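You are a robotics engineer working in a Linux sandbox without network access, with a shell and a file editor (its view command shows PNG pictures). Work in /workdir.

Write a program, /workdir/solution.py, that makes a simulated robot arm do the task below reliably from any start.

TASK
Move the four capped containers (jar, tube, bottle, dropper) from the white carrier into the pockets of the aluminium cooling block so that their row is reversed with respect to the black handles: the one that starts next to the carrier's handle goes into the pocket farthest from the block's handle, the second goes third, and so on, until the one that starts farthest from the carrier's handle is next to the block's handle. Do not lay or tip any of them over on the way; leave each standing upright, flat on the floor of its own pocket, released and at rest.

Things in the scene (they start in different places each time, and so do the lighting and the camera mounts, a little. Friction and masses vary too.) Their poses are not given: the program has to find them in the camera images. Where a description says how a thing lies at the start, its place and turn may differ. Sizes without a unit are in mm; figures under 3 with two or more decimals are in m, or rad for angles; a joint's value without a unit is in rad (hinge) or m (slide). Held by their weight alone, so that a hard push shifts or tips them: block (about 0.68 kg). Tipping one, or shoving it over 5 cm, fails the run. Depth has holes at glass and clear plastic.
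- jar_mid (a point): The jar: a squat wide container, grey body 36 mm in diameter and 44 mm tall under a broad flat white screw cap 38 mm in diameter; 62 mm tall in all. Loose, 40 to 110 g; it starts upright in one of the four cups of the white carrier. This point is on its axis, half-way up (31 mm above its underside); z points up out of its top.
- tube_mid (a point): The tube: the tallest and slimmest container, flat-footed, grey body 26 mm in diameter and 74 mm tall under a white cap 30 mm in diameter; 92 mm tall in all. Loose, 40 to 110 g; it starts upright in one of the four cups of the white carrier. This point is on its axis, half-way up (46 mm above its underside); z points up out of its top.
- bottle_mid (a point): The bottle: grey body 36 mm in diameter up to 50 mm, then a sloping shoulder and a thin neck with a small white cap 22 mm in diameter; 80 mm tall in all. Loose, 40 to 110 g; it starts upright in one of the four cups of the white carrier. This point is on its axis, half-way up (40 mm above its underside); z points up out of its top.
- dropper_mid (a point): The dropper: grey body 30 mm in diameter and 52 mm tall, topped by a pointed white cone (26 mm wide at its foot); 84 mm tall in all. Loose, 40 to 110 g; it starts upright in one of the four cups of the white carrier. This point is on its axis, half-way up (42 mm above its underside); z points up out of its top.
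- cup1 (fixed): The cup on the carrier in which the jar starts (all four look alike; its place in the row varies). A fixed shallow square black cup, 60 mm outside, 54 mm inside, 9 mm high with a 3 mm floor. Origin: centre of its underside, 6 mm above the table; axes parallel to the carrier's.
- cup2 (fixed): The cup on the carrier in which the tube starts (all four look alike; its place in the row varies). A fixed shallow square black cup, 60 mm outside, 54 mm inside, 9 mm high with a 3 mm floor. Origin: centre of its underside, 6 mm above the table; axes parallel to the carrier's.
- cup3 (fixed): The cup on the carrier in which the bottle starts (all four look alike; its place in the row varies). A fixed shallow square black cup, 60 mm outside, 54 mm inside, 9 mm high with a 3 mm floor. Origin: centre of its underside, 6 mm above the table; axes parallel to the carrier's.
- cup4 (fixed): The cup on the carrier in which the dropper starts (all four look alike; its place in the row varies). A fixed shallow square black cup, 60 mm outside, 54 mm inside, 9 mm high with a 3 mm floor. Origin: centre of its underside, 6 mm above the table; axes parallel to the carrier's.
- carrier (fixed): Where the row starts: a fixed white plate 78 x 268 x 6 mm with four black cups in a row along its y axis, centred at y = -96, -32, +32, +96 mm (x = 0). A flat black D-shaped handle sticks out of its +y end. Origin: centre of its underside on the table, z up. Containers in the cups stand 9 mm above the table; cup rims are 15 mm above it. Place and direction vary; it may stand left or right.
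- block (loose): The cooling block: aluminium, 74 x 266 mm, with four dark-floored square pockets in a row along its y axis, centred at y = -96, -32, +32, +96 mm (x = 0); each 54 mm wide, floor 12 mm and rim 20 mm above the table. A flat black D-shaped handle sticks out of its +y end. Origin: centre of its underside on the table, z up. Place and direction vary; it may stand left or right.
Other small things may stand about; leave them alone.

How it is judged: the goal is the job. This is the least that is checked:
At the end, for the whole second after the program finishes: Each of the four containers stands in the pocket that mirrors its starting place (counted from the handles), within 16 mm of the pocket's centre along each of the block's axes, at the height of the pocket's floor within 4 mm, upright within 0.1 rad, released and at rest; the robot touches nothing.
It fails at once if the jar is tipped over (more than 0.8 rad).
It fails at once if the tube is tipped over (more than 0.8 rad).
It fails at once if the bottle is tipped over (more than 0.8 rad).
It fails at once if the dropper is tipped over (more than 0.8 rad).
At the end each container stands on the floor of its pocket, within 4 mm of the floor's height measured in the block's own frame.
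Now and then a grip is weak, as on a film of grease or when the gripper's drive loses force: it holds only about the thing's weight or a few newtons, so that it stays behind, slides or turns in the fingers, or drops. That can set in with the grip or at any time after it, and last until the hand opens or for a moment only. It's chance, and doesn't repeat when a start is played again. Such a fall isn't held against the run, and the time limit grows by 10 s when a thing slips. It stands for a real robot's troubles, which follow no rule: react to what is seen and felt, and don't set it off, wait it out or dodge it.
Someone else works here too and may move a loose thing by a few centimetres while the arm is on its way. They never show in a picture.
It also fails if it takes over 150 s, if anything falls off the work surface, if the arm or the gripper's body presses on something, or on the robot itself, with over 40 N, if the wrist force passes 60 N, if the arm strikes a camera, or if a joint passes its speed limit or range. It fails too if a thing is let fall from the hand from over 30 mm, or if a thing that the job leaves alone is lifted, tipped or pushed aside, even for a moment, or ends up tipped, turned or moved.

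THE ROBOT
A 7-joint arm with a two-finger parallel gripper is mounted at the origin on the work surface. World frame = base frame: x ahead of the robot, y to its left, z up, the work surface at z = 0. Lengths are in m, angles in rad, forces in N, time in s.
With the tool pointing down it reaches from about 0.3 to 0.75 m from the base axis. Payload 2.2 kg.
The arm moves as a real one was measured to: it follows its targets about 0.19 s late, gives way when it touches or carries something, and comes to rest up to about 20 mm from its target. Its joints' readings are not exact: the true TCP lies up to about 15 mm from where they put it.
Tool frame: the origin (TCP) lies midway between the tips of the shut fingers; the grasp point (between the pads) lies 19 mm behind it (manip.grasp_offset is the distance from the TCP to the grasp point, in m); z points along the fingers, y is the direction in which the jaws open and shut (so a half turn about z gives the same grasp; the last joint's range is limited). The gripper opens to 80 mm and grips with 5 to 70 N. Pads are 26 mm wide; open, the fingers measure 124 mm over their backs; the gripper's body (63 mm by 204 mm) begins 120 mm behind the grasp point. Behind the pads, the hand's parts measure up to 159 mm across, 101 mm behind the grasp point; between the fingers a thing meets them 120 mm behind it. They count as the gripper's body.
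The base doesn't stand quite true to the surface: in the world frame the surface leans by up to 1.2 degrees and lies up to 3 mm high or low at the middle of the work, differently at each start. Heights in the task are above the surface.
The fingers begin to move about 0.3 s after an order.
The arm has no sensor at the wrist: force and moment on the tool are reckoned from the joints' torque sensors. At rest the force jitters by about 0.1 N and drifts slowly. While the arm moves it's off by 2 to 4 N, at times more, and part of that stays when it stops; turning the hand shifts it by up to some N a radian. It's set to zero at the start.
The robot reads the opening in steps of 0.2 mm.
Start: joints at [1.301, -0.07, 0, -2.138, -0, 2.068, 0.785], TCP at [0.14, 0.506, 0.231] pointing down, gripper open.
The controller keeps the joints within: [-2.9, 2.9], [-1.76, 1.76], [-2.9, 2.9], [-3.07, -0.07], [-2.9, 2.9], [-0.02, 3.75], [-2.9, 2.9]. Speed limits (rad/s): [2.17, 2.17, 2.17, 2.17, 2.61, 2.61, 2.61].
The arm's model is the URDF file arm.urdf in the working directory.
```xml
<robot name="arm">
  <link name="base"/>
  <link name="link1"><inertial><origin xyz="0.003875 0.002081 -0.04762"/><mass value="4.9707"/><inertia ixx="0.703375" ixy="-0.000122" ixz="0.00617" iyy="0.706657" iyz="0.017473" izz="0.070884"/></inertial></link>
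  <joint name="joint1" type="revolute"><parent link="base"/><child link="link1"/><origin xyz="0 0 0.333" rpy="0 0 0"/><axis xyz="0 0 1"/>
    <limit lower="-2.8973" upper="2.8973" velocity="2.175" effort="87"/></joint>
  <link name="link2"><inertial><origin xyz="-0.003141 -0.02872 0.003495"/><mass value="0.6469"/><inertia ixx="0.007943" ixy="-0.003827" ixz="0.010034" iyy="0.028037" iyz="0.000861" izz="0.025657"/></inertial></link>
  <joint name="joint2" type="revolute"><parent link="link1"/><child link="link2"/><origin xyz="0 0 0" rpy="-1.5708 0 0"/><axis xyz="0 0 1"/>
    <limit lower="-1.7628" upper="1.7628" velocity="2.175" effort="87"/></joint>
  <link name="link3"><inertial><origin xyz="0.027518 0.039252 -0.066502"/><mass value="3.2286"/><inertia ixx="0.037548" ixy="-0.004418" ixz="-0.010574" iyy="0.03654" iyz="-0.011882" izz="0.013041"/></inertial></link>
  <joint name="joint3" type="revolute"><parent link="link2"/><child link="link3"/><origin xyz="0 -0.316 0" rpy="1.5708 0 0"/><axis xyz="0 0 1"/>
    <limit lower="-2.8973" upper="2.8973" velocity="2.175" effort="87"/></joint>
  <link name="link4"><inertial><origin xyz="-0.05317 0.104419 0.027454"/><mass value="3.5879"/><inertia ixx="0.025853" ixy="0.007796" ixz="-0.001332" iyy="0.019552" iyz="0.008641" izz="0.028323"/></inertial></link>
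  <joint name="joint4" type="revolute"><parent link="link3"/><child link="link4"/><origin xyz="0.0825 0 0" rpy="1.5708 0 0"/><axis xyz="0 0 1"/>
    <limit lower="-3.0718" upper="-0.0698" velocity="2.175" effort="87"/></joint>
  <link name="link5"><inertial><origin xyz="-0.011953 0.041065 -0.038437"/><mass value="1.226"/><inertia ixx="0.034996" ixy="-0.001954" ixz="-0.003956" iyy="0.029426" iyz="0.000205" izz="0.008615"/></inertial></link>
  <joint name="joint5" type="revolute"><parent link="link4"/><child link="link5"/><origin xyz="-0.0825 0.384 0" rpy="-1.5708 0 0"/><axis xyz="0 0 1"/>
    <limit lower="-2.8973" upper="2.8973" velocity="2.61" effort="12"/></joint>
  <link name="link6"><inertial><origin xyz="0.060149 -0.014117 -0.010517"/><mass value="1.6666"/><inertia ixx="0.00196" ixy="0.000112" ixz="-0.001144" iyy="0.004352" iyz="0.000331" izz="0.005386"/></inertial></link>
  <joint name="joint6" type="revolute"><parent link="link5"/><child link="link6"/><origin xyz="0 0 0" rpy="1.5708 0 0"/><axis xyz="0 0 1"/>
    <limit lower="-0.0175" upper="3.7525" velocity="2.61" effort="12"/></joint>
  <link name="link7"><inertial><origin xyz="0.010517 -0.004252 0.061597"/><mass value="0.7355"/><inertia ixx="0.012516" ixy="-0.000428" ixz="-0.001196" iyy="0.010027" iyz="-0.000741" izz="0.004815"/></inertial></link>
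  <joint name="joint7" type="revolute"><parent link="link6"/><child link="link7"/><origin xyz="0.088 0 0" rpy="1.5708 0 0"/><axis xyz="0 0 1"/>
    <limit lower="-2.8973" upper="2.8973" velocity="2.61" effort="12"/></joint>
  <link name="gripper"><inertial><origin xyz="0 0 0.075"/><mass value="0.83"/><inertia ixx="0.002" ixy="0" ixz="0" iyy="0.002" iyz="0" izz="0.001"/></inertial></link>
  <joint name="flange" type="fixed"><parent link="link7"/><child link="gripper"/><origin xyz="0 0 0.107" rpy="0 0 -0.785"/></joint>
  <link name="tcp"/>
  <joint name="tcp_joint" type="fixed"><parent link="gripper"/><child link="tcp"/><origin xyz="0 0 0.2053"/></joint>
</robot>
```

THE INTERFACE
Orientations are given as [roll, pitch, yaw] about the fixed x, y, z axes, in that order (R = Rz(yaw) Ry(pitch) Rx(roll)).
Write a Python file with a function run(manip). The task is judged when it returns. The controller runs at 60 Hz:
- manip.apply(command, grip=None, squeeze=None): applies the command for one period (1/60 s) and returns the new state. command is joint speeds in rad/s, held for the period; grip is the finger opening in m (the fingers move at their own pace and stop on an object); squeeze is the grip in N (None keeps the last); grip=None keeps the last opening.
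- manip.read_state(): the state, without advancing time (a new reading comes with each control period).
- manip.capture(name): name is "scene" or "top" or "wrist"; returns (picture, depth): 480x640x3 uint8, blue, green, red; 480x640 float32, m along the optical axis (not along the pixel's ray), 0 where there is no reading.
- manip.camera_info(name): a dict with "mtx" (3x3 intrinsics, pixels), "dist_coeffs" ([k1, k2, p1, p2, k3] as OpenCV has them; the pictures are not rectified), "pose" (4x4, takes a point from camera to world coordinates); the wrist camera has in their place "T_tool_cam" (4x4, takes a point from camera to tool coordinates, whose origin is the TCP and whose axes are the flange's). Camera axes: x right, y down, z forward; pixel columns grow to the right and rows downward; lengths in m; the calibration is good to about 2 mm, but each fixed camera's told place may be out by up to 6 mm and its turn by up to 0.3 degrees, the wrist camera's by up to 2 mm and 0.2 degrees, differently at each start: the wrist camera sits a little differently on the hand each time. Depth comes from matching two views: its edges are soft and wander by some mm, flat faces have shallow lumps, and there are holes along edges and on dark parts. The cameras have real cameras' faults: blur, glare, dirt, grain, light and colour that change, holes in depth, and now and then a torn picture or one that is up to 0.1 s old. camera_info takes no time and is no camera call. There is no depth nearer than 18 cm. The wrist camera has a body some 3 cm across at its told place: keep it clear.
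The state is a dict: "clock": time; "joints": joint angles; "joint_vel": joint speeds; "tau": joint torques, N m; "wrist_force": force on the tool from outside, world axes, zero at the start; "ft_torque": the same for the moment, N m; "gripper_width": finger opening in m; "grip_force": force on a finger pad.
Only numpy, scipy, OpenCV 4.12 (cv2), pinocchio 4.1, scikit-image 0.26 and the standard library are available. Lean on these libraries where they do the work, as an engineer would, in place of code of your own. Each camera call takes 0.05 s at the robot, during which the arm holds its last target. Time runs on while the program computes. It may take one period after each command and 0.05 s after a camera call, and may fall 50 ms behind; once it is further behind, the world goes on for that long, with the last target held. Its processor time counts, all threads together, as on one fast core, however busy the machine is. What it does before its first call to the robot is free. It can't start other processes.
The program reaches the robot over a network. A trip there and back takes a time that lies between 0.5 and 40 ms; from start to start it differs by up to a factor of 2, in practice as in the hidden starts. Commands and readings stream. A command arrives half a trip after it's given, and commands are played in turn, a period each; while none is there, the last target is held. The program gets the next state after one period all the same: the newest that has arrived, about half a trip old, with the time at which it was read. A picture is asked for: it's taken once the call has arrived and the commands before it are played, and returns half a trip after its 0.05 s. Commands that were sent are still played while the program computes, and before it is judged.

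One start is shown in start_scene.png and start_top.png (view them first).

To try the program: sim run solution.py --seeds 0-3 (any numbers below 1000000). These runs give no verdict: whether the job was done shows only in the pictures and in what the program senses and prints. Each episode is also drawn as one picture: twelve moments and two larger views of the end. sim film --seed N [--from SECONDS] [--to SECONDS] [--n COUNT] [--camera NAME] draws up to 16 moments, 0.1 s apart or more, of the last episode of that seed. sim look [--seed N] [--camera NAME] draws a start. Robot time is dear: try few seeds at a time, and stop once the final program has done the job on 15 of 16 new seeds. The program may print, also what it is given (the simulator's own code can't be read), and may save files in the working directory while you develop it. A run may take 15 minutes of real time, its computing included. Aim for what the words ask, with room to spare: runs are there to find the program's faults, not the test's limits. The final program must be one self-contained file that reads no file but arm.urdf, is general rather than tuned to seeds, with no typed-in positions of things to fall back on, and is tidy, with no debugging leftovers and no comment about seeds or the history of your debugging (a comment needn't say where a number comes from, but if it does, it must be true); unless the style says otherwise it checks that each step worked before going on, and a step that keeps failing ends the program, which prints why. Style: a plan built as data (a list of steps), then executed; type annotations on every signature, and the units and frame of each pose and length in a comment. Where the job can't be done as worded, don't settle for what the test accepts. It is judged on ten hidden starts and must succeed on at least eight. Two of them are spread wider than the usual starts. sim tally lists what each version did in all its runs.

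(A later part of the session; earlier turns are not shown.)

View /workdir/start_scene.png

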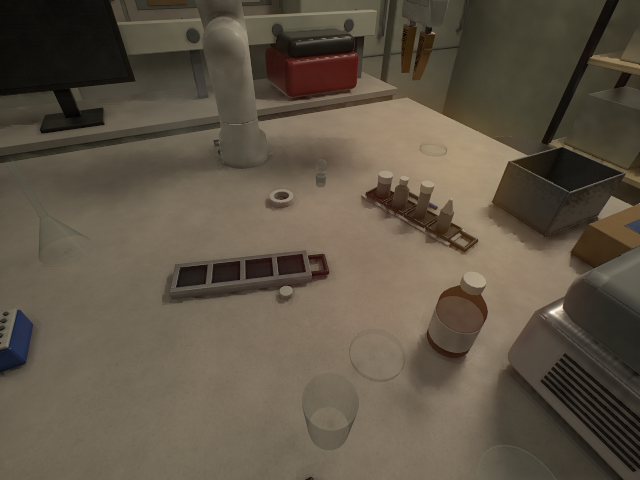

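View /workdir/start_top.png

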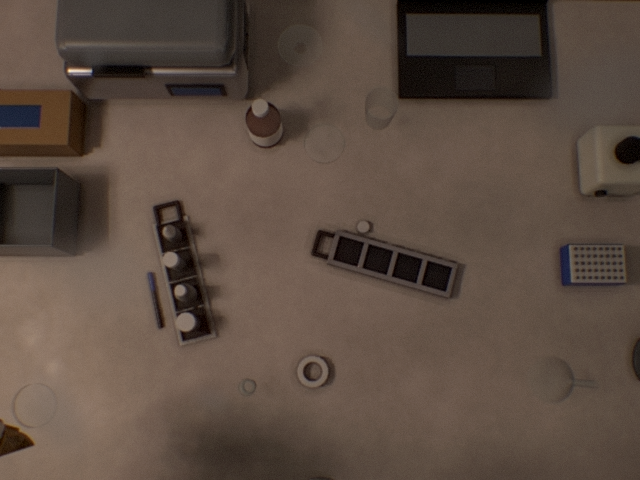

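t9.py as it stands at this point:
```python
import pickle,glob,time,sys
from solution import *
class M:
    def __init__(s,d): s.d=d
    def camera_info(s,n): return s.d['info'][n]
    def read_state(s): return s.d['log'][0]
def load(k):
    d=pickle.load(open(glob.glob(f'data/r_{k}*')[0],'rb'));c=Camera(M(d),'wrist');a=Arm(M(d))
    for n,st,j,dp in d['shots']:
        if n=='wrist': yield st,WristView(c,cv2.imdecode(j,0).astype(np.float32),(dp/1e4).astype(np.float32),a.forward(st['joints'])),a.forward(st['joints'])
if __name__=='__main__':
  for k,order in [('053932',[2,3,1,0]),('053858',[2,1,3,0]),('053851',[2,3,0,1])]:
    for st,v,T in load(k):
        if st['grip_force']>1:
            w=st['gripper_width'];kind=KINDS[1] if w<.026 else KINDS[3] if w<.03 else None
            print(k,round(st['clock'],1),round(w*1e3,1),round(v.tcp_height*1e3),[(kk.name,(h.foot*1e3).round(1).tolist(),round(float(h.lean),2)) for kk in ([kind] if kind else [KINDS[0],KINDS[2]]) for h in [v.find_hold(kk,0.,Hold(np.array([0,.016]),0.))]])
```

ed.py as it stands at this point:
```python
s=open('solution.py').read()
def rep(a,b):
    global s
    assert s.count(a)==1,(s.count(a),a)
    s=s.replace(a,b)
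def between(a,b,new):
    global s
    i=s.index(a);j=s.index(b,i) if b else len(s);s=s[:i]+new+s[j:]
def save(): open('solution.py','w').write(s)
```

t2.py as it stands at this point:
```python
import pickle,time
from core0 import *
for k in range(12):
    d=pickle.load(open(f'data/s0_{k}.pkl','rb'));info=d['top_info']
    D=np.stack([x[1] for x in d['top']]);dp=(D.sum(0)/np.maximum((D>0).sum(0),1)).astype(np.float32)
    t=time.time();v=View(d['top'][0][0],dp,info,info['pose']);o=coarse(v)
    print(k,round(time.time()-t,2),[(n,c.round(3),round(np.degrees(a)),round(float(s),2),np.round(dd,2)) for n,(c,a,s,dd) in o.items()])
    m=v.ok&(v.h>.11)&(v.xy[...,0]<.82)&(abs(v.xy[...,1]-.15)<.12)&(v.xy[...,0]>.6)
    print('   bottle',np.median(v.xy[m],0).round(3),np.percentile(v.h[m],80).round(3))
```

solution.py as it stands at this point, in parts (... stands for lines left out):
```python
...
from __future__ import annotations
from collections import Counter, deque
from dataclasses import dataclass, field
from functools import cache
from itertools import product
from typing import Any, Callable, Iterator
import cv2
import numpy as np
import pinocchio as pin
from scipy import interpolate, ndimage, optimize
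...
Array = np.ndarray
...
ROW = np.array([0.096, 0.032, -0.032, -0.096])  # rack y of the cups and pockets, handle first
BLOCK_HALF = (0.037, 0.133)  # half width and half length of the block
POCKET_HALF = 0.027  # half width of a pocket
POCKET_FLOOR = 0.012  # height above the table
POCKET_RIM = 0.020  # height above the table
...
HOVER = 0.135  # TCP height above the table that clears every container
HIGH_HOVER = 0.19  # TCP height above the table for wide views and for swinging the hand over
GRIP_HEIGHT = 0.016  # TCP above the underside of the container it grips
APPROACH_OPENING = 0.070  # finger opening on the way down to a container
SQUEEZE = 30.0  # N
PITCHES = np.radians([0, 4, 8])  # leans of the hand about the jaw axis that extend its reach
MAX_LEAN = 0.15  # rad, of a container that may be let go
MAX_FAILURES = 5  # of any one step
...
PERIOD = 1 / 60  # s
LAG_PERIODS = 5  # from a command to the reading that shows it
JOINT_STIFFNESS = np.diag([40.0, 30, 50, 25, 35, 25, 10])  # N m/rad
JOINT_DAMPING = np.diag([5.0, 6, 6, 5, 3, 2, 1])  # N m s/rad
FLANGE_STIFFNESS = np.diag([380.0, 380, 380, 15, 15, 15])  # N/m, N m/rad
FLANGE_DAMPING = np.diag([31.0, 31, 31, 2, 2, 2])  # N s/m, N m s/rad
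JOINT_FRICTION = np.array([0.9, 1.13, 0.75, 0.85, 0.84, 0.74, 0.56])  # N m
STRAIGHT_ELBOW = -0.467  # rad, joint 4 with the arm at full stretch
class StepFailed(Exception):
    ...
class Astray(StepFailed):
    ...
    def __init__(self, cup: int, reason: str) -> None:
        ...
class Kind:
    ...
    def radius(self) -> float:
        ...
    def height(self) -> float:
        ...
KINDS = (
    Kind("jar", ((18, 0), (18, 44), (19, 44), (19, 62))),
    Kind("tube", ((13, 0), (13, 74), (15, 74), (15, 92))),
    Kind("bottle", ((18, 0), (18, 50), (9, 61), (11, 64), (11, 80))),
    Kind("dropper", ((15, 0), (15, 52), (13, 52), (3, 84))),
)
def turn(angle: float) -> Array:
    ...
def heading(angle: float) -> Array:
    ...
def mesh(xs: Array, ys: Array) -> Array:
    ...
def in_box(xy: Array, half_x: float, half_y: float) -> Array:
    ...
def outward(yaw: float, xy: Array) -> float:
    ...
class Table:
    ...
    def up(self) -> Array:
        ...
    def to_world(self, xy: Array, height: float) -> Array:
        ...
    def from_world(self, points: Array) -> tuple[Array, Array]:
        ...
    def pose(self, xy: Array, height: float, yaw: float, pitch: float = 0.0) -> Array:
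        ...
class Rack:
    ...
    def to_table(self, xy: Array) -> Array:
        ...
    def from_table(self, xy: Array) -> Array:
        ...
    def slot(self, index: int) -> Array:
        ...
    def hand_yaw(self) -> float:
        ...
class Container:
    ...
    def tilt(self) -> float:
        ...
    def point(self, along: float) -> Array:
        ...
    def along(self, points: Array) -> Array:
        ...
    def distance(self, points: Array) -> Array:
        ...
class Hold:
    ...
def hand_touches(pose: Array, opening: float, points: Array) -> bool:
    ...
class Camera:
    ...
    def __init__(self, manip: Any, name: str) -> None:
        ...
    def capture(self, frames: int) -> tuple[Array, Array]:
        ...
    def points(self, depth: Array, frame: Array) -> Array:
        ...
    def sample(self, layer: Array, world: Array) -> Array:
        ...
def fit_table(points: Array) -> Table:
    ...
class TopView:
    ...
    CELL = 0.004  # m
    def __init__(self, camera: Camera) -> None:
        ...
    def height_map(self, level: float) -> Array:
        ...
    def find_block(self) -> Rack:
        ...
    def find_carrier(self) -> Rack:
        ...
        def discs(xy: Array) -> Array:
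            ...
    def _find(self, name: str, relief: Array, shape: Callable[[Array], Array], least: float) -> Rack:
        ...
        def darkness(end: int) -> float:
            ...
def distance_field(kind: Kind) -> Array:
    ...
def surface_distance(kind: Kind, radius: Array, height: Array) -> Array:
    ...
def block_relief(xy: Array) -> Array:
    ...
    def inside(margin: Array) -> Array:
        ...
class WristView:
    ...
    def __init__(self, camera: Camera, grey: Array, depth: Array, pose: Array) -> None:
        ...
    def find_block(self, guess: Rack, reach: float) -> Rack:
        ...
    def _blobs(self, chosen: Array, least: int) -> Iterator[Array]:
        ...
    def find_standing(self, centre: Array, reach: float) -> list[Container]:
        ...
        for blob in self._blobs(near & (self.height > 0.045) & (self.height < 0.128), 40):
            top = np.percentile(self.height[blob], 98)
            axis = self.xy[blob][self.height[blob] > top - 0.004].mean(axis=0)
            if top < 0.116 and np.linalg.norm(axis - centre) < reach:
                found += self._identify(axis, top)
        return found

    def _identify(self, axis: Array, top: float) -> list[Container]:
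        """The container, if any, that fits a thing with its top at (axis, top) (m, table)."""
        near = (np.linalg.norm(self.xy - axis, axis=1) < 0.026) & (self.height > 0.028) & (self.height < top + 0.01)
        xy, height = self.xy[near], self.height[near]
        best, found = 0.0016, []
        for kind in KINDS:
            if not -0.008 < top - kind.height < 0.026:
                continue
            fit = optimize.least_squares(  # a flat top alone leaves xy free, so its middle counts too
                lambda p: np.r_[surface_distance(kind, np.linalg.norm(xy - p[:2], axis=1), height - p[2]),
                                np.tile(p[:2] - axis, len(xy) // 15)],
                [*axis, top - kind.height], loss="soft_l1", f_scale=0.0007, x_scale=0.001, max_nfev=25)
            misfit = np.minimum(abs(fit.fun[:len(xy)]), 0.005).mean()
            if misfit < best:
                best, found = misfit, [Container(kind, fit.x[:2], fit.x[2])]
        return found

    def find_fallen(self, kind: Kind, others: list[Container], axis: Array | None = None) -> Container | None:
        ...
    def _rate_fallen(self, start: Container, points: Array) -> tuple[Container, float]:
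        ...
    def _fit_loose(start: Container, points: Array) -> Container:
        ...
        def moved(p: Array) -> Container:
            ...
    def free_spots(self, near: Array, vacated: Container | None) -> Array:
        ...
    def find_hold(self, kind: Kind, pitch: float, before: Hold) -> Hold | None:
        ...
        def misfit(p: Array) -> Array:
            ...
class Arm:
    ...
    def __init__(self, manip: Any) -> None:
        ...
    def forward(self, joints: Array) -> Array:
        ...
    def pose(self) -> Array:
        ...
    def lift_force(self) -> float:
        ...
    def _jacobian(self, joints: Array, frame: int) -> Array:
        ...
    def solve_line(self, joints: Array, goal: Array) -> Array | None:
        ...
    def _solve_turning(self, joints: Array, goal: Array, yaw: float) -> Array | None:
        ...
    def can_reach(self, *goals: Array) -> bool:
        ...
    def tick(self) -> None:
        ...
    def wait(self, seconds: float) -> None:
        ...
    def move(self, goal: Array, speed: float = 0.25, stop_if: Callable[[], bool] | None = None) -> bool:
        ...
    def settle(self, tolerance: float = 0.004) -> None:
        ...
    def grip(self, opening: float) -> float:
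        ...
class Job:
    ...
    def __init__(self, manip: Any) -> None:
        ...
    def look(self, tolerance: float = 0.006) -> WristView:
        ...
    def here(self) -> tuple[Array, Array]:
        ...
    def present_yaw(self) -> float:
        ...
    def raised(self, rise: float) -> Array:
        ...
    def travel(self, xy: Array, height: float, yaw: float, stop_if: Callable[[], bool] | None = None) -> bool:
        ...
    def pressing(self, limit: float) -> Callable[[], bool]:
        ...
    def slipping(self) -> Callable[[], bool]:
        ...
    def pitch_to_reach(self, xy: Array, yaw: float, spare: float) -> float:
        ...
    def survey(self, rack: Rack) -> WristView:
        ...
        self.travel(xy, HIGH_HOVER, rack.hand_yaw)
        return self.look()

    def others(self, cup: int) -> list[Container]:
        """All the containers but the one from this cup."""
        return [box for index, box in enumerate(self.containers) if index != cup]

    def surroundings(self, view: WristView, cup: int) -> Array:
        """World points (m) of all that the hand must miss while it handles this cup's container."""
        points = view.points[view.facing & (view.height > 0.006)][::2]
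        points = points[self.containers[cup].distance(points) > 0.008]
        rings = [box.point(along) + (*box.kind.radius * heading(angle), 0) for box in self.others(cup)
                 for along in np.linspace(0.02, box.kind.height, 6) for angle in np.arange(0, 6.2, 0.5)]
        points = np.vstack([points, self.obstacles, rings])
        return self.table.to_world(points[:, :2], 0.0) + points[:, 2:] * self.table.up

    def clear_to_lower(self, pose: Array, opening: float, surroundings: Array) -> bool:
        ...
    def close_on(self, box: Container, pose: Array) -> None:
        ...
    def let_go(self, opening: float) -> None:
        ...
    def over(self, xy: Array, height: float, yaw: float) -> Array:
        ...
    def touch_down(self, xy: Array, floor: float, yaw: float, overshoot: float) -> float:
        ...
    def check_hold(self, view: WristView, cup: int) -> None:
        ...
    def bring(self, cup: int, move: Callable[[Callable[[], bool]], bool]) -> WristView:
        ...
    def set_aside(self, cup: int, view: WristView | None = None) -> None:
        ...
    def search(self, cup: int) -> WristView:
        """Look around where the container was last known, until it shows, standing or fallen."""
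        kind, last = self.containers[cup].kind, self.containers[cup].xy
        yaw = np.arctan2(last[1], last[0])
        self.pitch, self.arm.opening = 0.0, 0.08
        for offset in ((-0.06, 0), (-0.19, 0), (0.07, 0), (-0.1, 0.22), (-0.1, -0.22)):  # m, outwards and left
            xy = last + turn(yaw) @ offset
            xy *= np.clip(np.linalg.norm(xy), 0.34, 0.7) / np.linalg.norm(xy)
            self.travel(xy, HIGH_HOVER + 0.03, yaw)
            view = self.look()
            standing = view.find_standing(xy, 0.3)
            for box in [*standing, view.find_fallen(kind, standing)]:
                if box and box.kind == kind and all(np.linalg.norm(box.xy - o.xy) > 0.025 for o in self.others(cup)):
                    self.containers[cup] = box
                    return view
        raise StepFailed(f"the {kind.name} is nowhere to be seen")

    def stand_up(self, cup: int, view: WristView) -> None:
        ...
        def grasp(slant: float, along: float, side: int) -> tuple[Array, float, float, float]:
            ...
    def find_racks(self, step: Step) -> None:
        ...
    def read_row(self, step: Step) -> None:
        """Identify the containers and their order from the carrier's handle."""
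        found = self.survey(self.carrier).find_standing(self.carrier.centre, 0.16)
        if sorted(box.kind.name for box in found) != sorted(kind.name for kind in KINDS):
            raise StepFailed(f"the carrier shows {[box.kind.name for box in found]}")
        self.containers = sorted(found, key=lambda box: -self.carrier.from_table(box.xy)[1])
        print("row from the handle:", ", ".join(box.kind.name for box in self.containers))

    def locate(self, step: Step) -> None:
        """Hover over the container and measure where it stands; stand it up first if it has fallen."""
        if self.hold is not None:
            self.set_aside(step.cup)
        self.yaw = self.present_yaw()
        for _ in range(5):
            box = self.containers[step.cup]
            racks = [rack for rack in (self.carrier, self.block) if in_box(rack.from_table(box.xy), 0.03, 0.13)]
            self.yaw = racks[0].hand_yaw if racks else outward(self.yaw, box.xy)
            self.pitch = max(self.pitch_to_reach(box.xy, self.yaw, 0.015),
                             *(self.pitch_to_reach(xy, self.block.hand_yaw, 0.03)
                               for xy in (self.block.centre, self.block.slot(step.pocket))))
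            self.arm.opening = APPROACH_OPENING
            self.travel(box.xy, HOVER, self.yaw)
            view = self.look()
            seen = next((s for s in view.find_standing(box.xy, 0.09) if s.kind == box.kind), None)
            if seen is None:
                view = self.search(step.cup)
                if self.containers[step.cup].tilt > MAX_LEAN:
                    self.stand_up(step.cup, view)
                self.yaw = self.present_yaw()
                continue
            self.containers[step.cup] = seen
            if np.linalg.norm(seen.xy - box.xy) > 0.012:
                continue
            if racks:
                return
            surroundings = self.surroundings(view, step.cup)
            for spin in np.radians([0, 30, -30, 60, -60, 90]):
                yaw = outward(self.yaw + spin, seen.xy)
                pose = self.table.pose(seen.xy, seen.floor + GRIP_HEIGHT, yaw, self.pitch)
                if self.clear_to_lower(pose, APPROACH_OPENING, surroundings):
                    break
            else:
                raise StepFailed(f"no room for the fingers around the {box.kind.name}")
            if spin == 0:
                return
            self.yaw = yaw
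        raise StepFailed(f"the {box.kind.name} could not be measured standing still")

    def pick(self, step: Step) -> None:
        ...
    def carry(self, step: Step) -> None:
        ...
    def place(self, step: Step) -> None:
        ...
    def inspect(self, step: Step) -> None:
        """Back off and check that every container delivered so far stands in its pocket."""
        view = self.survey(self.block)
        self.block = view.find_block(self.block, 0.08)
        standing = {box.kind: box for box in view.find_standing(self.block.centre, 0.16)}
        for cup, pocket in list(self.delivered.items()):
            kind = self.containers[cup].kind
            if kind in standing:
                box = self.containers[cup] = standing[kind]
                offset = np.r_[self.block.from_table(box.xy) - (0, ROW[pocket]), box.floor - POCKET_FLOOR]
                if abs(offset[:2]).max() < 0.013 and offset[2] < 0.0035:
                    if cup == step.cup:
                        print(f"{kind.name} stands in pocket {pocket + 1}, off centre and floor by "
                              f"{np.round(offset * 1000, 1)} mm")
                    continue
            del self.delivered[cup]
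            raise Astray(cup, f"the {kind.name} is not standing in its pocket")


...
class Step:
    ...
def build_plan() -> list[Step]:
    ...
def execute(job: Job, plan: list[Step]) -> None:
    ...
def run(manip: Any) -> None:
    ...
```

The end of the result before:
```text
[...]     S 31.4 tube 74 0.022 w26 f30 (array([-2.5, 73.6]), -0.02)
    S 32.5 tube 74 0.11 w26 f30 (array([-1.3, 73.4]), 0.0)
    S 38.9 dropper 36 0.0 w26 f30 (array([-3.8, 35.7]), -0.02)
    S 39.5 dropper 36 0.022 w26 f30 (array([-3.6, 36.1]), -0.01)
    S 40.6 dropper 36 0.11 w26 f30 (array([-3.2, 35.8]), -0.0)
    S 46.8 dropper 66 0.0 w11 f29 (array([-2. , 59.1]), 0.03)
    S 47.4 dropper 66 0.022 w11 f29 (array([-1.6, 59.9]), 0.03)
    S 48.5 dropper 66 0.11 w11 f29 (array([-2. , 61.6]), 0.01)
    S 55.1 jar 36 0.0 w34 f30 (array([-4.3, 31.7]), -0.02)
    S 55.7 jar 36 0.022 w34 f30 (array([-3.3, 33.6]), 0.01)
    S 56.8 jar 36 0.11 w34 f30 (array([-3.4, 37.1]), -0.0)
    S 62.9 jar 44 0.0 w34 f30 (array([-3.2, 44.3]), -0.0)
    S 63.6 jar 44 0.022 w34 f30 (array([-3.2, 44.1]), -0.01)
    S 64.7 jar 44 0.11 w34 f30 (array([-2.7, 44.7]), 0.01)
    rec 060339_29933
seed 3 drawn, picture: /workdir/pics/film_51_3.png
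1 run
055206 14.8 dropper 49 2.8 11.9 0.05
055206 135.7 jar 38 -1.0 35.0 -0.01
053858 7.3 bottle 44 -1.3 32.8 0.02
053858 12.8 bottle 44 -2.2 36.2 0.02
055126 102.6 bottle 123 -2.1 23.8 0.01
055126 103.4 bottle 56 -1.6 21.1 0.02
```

```bash
cd /workdir; python3 - <<'E'
from t9 import *
for st,v,T in load('060145'):
    if abs(st['clock']-57.8)<.3: print(v.find_hold(KINDS[2],0.,Hold(np.array([0,.016]),0.)))
E
awk 'length>120' solution.py; md5sum solution.py; sim run solution.py --seeds 200-207 | grep -v "stands in"
```

```text
Hold(foot=array([-0.00153621,  0.03799003]), lean=np.float64(0.01913324827459885))
2abf6b40d83f191d29140655c76f2080  solution.py
seed 200: ran (67.89 s, 1.76 s of it while the program computed)
  peaks (forces smoothed over 0.04 s; joint_speed as a share of its limit): {'wrist_N': 5.3, 'joint_speed': 0.46}
  printed:
    row from the handle: dropper, tube, jar, bottle
    38.9 s: pick failed: the jar is held with only 12.3 N
    done: the row stands reversed in the block
seed 201: ran (69.98 s, 1.84 s of it while the program computed)
  peaks (forces smoothed over 0.04 s; joint_speed as a share of its limit): {'wrist_N': 4.83, 'joint_speed': 0.51}
  printed:
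    row from the handle: dropper, tube, bottle, jar
    done: the row stands reversed in the block
seed 202: ran (61.42 s, 1.72 s of it while the program computed)
  peaks (forces smoothed over 0.04 s; joint_speed as a share of its limit): {'wrist_N': 4.24, 'joint_speed': 0.53}
  printed:
    row from the handle: jar, dropper, tube, bottle
    done: the row stands reversed in the block
seed 203: ran (62.02 s, 2.01 s of it while the program computed)
  peaks (forces smoothed over 0.04 s; joint_speed as a share of its limit): {'wrist_N': 5.07, 'joint_speed': 0.47}
  printed:
    row from the handle: tube, bottle, dropper, jar
    done: the row stands reversed in the block
seed 204: ran (66.33 s, 1.77 s of it while the program computed)
  peaks (forces smoothed over 0.04 s; joint_speed as a share of its limit): {'wrist_N': 5.03, 'joint_speed': 0.43}
  printed:
    row from the handle: bottle, jar, dropper, tube
    25.5 s: pick failed: the jar is held with only 14.6 N
    done: the row stands reversed in the block
seed 205: ran (77.26 s, 1.69 s of it while the program computed)
  peaks (forces smoothed over 0.04 s; joint_speed as a share of its limit): {'wrist_N': 4.15, 'joint_speed': 0.54}
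  printed:
    row from the handle: dropper, jar, bottle, tube
    10.1 s: pick failed: the dropper stayed behind
    16.1 s: pick failed: the dropper stayed behind
    done: the row stands reversed in the block
seed 206: ran (68.76 s, 1.75 s of it while the program computed)
  peaks (forces smoothed over 0.04 s; joint_speed as a share of its limit): {'wrist_N': 5.36, 'joint_speed': 0.43}
  printed:
    row from the handle: dropper, jar, bottle, tube
    done: the row stands reversed in the block
seed 207: ran (66.56 s, 1.76 s of it while the program computed)
  peaks (forces smoothed over 0.04 s; joint_speed as a share of its limit): {'wrist_N': 5.68, 'joint_speed': 0.52}
  printed:
    row from the handle: jar, dropper, bottle, tube
    done: the row stands reversed in the block
seed 200 drawn, picture: /workdir/pics/film_59_200.png
seed 201 drawn, picture: /workdir/pics/film_59_201.png
seed 202 drawn, picture: /workdir/pics/film_59_202.png
seed 203 drawn, picture: /workdir/pics/film_59_203.png
seed 204 drawn, picture: /workdir/pics/film_59_204.png
seed 205 drawn, picture: /workdir/pics/film_59_205.png
seed 206 drawn, picture: /workdir/pics/film_59_206.png
seed 207 drawn, picture: /workdir/pics/film_59_207.png
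8 run
```

```bash
cd /workdir; sim run solution.py --seeds 208-215 | grep -v drawn; python3 -c "
import cv2,numpy as np
im=[cv2.imread(f) for s in range(200,216) for f in __import__('glob').glob(f'pics/film_*_{s}.png')]
t=[np.hstack([cv2.resize(i[:225,:300],(600,450),interpolation=cv2.INTER_CUBIC)[60:400,80:560],cv2.resize(i[675:,180:420],(181,340))]) for i in im]
cv2.imwrite('m.png',np.vstack([np.hstack((t+[t[0]*0]*2)[i:i+3]) for i in range(0,18,3)]))"; sim tally solution.py | tail -8
```

View /workdir/m.png

```text
seed 208: ran (58.07 s, 1.5 s of it while the program computed)
  peaks (forces smoothed over 0.04 s; joint_speed as a share of its limit): {'wrist_N': 4.58, 'joint_speed': 0.54}
  printed:
    row from the handle: bottle, tube, jar, dropper
    9.4 s: pick failed: the bottle is held with only 9.4 N
    bottle stands in pocket 4, off centre and floor by [-2.1 -1.5 -0.3] mm
    tube stands in pocket 3, off centre and floor by [-2.2 -1.   0. ] mm
    56.6 s: inspect failed: the jar is not standing in its pocket
    56.6 s: locate failed: cannot reach [0.794 0.172 0.198]
    56.6 s: locate failed: cannot reach [0.794 0.172 0.198]
    56.6 s: locate failed: cannot reach [0.794 0.172 0.198]
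    56.6 s: locate failed: cannot reach [0.794 0.172 0.198]
    56.6 s: locate failed: cannot reach [0.794 0.172 0.198]
    stopping: locate has failed 5 times
seed 209: ran (67.51 s, 1.78 s of it while the program computed)
  peaks (forces smoothed over 0.04 s; joint_speed as a share of its limit): {'wrist_N': 4.28, 'joint_speed': 0.56}
  printed:
    row from the handle: bottle, tube, jar, dropper
    bottle stands in pocket 4, off centre and floor by [-0.8  0.7 -0.5] mm
    tube stands in pocket 3, off centre and floor by [ 0.2 -1.7 -0.3] mm
    jar stands in pocket 2, off centre and floor by [-0.7 -1.1 -0.4] mm
    dropper stands in pocket 1, off centre and floor by [-1.1 -0.4 -1. ] mm
    done: the row stands reversed in the block
seed 210: ran (70.63 s, 1.72 s of it while the program computed)
  peaks (forces smoothed over 0.04 s; joint_speed as a share of its limit): {'wrist_N': 4.73, 'joint_speed': 0.53}
  printed:
    row from the handle: jar, dropper, tube, bottle
    jar stands in pocket 4, off centre and floor by [-1.3 -1.3 -0.3] mm
    dropper stands in pocket 3, off centre and floor by [-0.7 -1.9 -0.7] mm
    tube stands in pocket 2, off centre and floor by [-0.  -2.3 -0.1] mm
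    bottle stands in pocket 1, off centre and floor by [-0.  -0.9 -0.3] mm
    done: the row stands reversed in the block
seed 211: ran (75.47 s, 1.71 s of it while the program computed)
  peaks (forces smoothed over 0.04 s; joint_speed as a share of its limit): {'wrist_N': 4.35, 'joint_speed': 0.54}
  printed:
    row from the handle: bottle, dropper, tube, jar
    bottle stands in pocket 4, off centre and floor by [ 0.4 -0.2 -0.6] mm
    dropper stands in pocket 3, off centre and floor by [ 0.4 -0.1 -0.9] mm
    39.2 s: pick failed: the tube is held with only 7.8 N
    tube stands in pocket 2, off centre and floor by [ 1.9 -0.6 -0.5] mm
    60.0 s: pick failed: the jar stayed behind
    jar stands in pocket 1, off centre and floor by [ 2.   1.5 -0.5] mm
    done: the row stands reversed in the block
seed 212: ran (64.05 s, 1.7 s of it while the program computed)
  peaks (forces smoothed over 0.04 s; joint_speed as a share of its limit): {'wrist_N': 4.43, 'joint_speed': 0.56}
  printed:
    row from the handle: dropper, tube, jar, bottle
    dropper stands in pocket 4, off centre and floor by [ 0.1 -1.2 -1.2] mm
    tube stands in pocket 3, off centre and floor by [ 1.1 -1.7 -0.3] mm
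    jar stands in pocket 2, off centre and floor by [-0.2 -2.9 -0.5] mm
    bottle stands in pocket 1, off centre and floor by [ 0.3 -1.  -0.6] mm
    done: the row stands reversed in the block
seed 213: ran (62.29 s, 1.68 s of it while the program computed)
  peaks (forces smoothed over 0.04 s; joint_speed as a share of its limit): {'wrist_N': 4.2, 'joint_speed': 0.54}
  printed:
    row from the handle: dropper, jar, bottle, tube
    dropper stands in pocket 4, off centre and floor by [ 1.1  1.6 -0.6] mm
    jar stands in pocket 3, off centre and floor by [ 1.   2.1 -0.3] mm
    bottle stands in pocket 2, off centre and floor by [ 0.9  1.5 -0.3] mm
    tube stands in pocket 1, off centre and floor by [ 0.6 -0.3 -0.2] mm
    done: the row stands reversed in the block
seed 214: ran (72.73 s, 1.72 s of it while the program computed)
  peaks (forces smoothed over 0.04 s; joint_speed as a share of its limit): {'wrist_N': 4.17, 'joint_speed': 0.4}
  printed:
    row from the handle: dropper, tube, jar, bottle
    dropper stands in pocket 4, off centre and floor by [-1.1  0.2 -1.3] mm
    tube stands in pocket 3, off centre and floor by [-0.7 -0.2 -0.3] mm
    jar stands in pocket 2, off centre and floor by [-1.4  0.5 -0.6] mm
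    57.0 s: pick failed: the bottle stayed behind
    bottle stands in pocket 1, off centre and floor by [-1.3  0.7 -0.8] mm
    done: the row stands reversed in the block
seed 215: ran (71.68 s, 1.68 s of it while the program computed)
  peaks (forces smoothed over 0.04 s; joint_speed as a share of its limit): {'wrist_N': 4.58, 'joint_speed': 0.55}
  printed:
    row from the handle: dropper, jar, tube, bottle
    dropper stands in pocket 4, off centre and floor by [ 0.3 -1.2 -1.7] mm
    jar stands in pocket 3, off centre and floor by [ 0.4 -0.7 -0.6] mm
    tube stands in pocket 2, off centre and floor by [ 2.1  0.5 -0.6] mm
    bottle stands in pocket 1, off centre and floor by [ 0.1  0.  -0.8] mm
    done: the row stands reversed in the block
8 run
version 6, devdrop.py: 3 runs, on seeds 2,4,6; peak wrist force 6 N, highest fall 98 mm, largest shift of a thing to be left alone 4 mm
version 7, devdrop.py: 4 runs, on seeds 6-9; peak wrist force 5 N, highest fall 80 mm, largest shift of a thing to be left alone 19 mm
version 8, devdrop.py: 4 runs, on seeds 6-9; peak wrist force 8 N, highest fall 102 mm, largest shift of a thing to be left alone 20 mm
version 9, dev.py: 4 runs, on seeds 6,8,10-11; peak wrist force 6 N, highest fall 0 mm, largest shift of a thing to be left alone 0 mm
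version 10, solution.py: 8 runs, on seeds 100-107; peak wrist force 5 N, highest fall 0 mm, largest shift of a thing to be left alone 0 mm
version 11, devdrop.py: 4 runs, on seeds 12-15; peak wrist force 7 N, highest fall 105 mm, largest shift of a thing to be left alone 0 mm
version 12, probe2.py: 1 runs, on seeds 3; peak wrist force 2 N, highest fall 0 mm, largest shift of a thing to be left alone 0 mm
version 13, solution.py as it stands: 16 runs, on seeds 200-215; peak wrist force 6 N, highest fall 0 mm, largest shift of a thing to be left alone 0 mm
```

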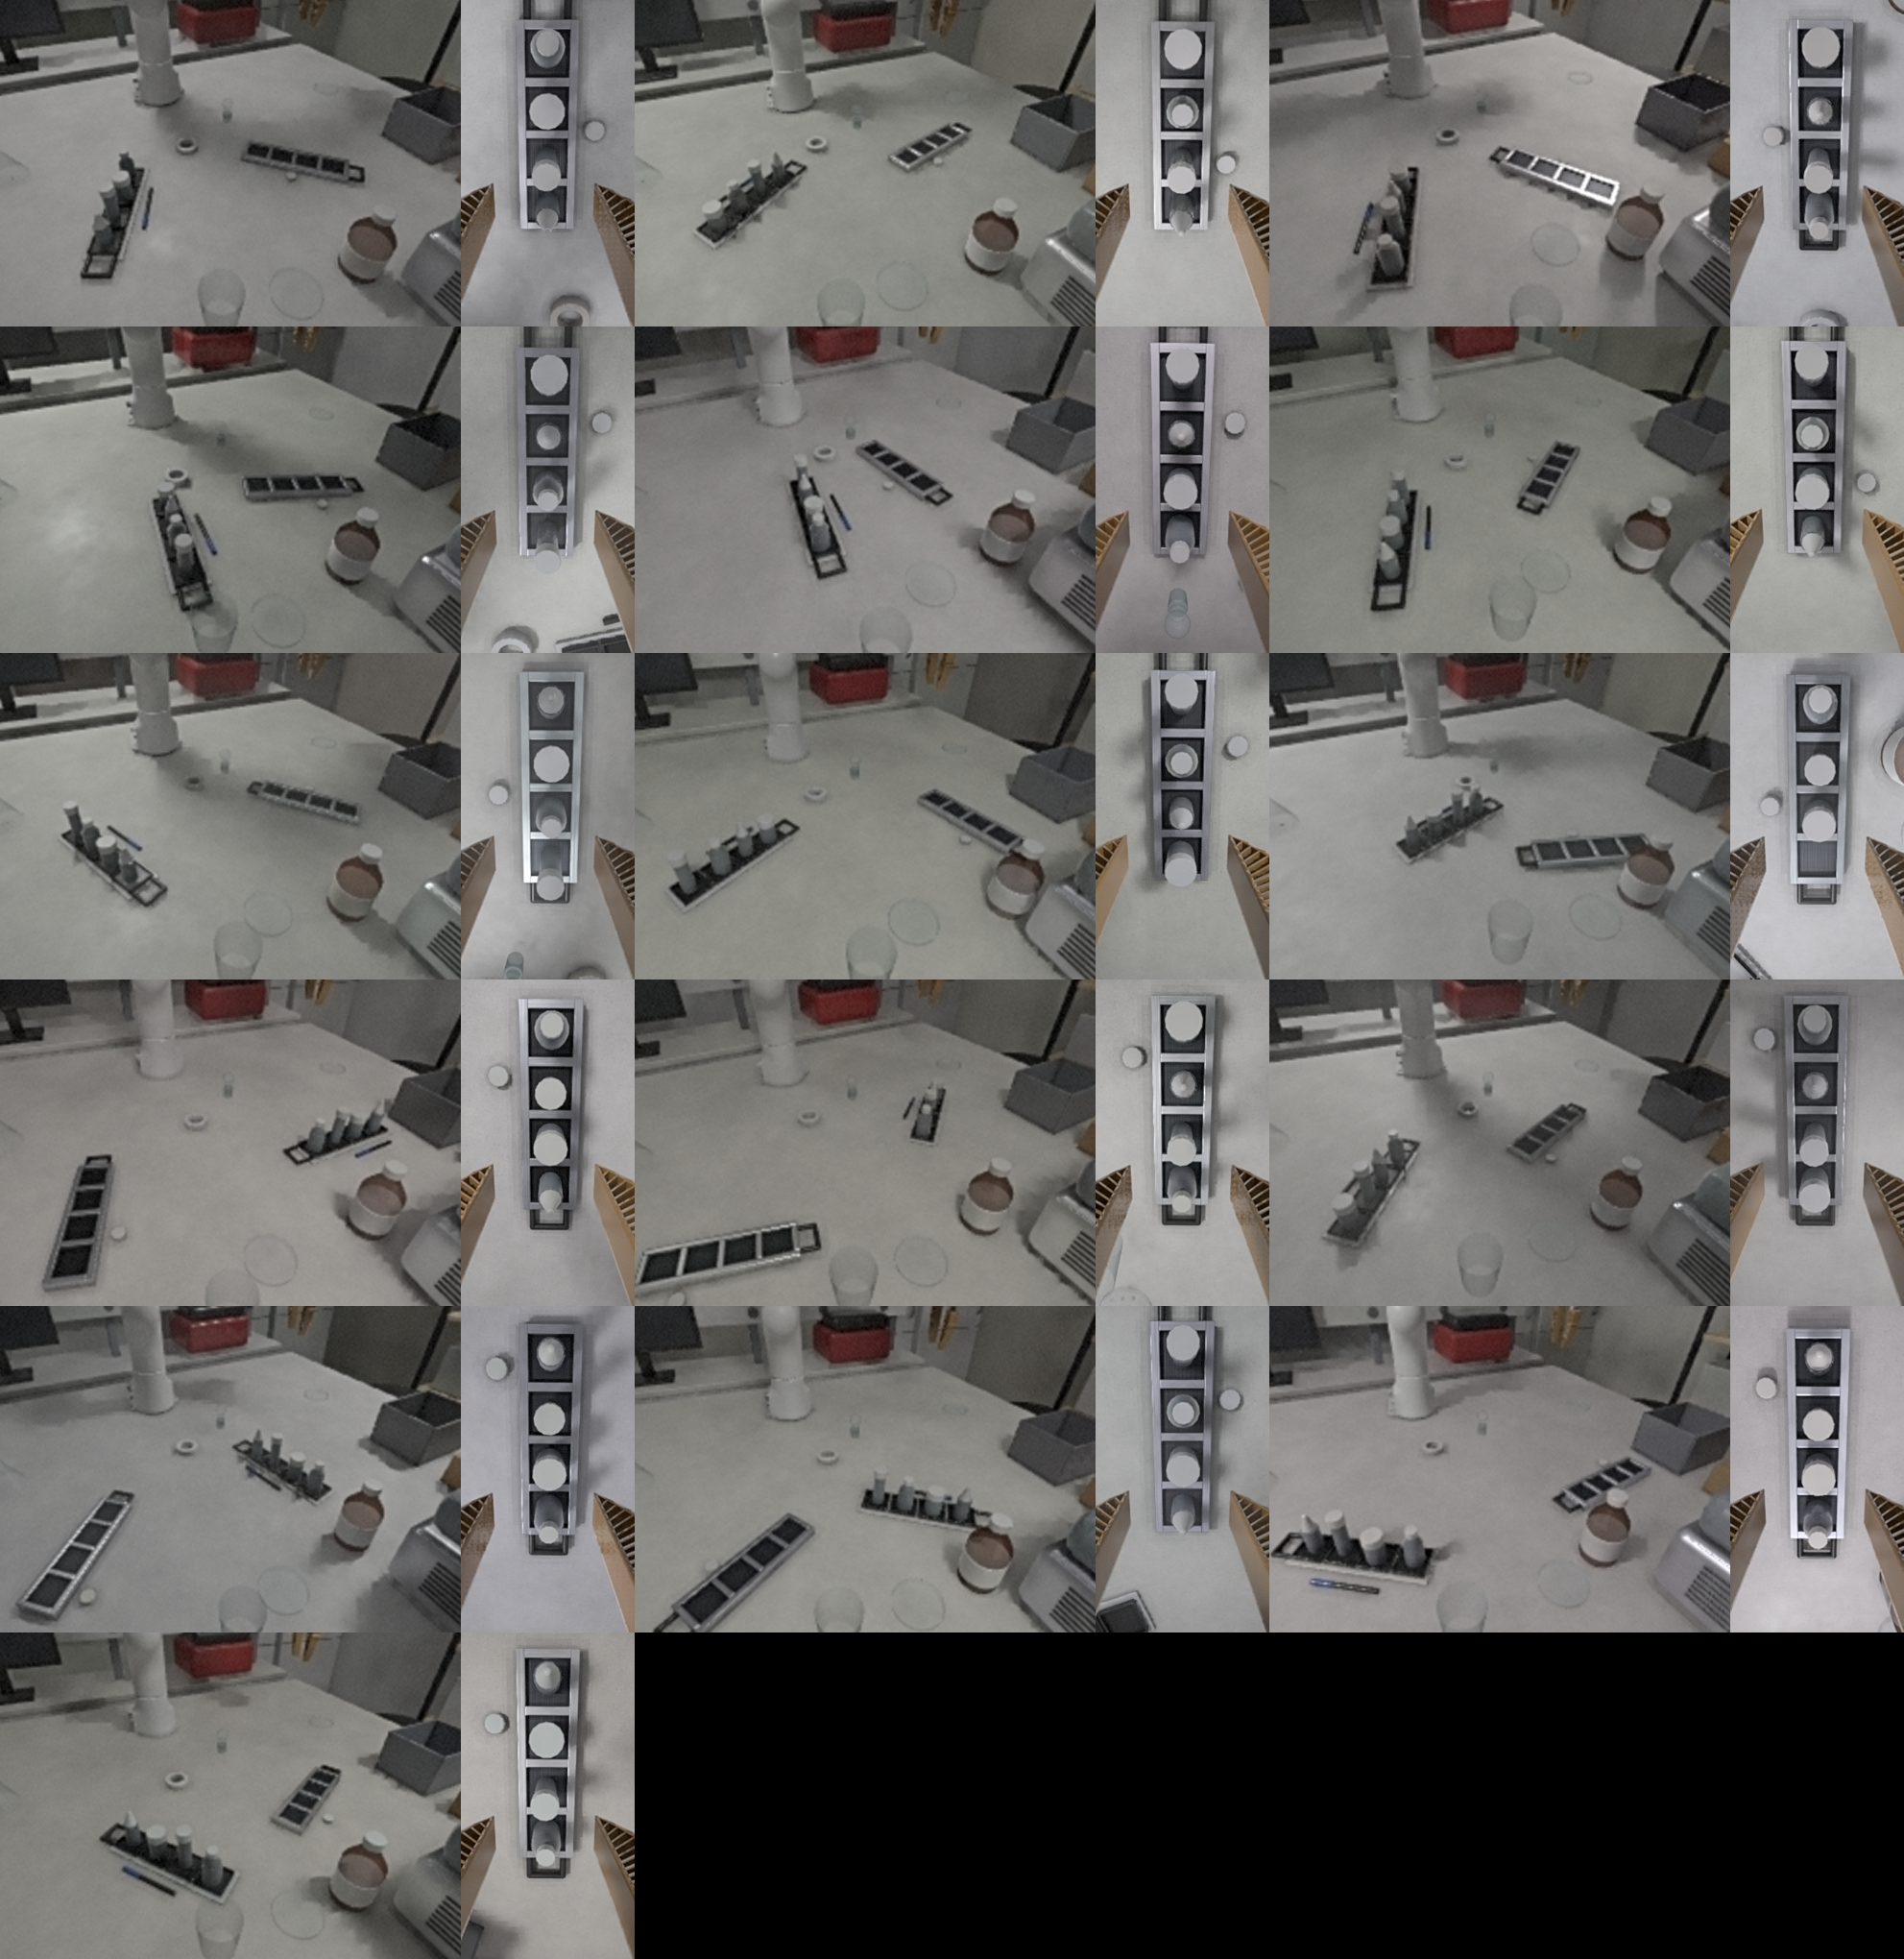

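```bash
cd /workdir; python3 - <<'E'
from ed import *
rep("    def _identify(",'''    def find_in(self, rack: Rack) -> list[Container]:
        """The containers that stand on the rack, and no look-alike beside it."""
        return [box for box in self.find_standing(rack.centre, 0.16) if abs(rack.from_table(box.xy)[0]) < 0.04]

    def _identify(''')
rep("self.survey(self.carrier).find_standing(self.carrier.centre, 0.16)","self.survey(self.carrier).find_in(self.carrier)")
rep("view.find_standing(self.block.centre, 0.16)","view.find_in(self.block)")
rep('''            seen = next((s for s in view.find_standing(box.xy, 0.09) if s.kind == box.kind), None)
''','''            seen = self.recognise(step.cup, view.find_standing(box.xy, 0.09))
''')
between("            for box in [*standing, view.find_fallen","        raise StepFailed(f\"the {kind.name} is nowhere",'''            box = self.recognise(cup, standing) or self.recognise(cup, [view.find_fallen(kind, standing)])
            if box is not None:
                self.containers[cup] = box
                return view
''')
rep("    def surroundings(",'''    def recognise(self, cup: int, seen: list[Container | None]) -> Container | None:
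        """Of the things seen, this cup's container: of its kind, not where something else is
        known to stand, and the nearest to where it was last."""
        last = self.containers[cup]
        taken = np.vstack([self.obstacles[:, :2], *(box.xy for box in self.others(cup))])
        alike = [box for box in seen
                 if box and box.kind == last.kind and np.linalg.norm(taken - box.xy, axis=1).min() > 0.025]
        return min(alike, key=lambda box: np.linalg.norm(box.xy - last.xy), default=None)

    def surroundings(''')
save()
E
awk 'length>120' solution.py
python3 - <<'E'
# margin between top-view obstacle points and the containers' real places
import pickle,glob,numpy as np
from solution import *
class M:
    def __init__(s,d): s.d=d;s.i=0
    def camera_info(s,n): return s.d[n+'_info']
    def capture(s,n): s.i+=1;return s.d[n][s.i%3]
for k in range(12):
    d=pickle.load(open(f'data/s0_{k}.pkl','rb'));j=Job.__new__(Job);j.top=Camera(M(d),'top');j.find_racks(None)
    print([round(min(np.linalg.norm(j.obstacles[:,:2]-r.slot(i),axis=1).min() for i in range(4))*1e3) for r in(j.carrier,j.block)],end=' ')
E
sim run solution.py --seeds 208
```

```text
[298, 221] [235, 129] [189, 176] [316, 238] [159, 272] [142, 221] [217, 112] [267, 129] [208, 184] [73, 261] [237, 236] [213, 247] seed 208: ran (68.46 s, 1.76 s of it while the program computed)
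  peaks (forces smoothed over 0.04 s; joint_speed as a share of its limit): {'wrist_N': 5.11, 'joint_speed': 0.54}
  printed:
    row from the handle: bottle, tube, jar, dropper
    bottle stands in pocket 4, off centre and floor by [-2.5 -0.6 -0.3] mm
    tube stands in pocket 3, off centre and floor by [-1.2 -0.6  0. ] mm
    jar stands in pocket 2, off centre and floor by [-2.4  1.1 -0.2] mm
    dropper stands in pocket 1, off centre and floor by [-2.1  0.1 -1.3] mm
    done: the row stands reversed in the block
seed 208 drawn, picture: /workdir/pics/film_68_208.png
1 run
```

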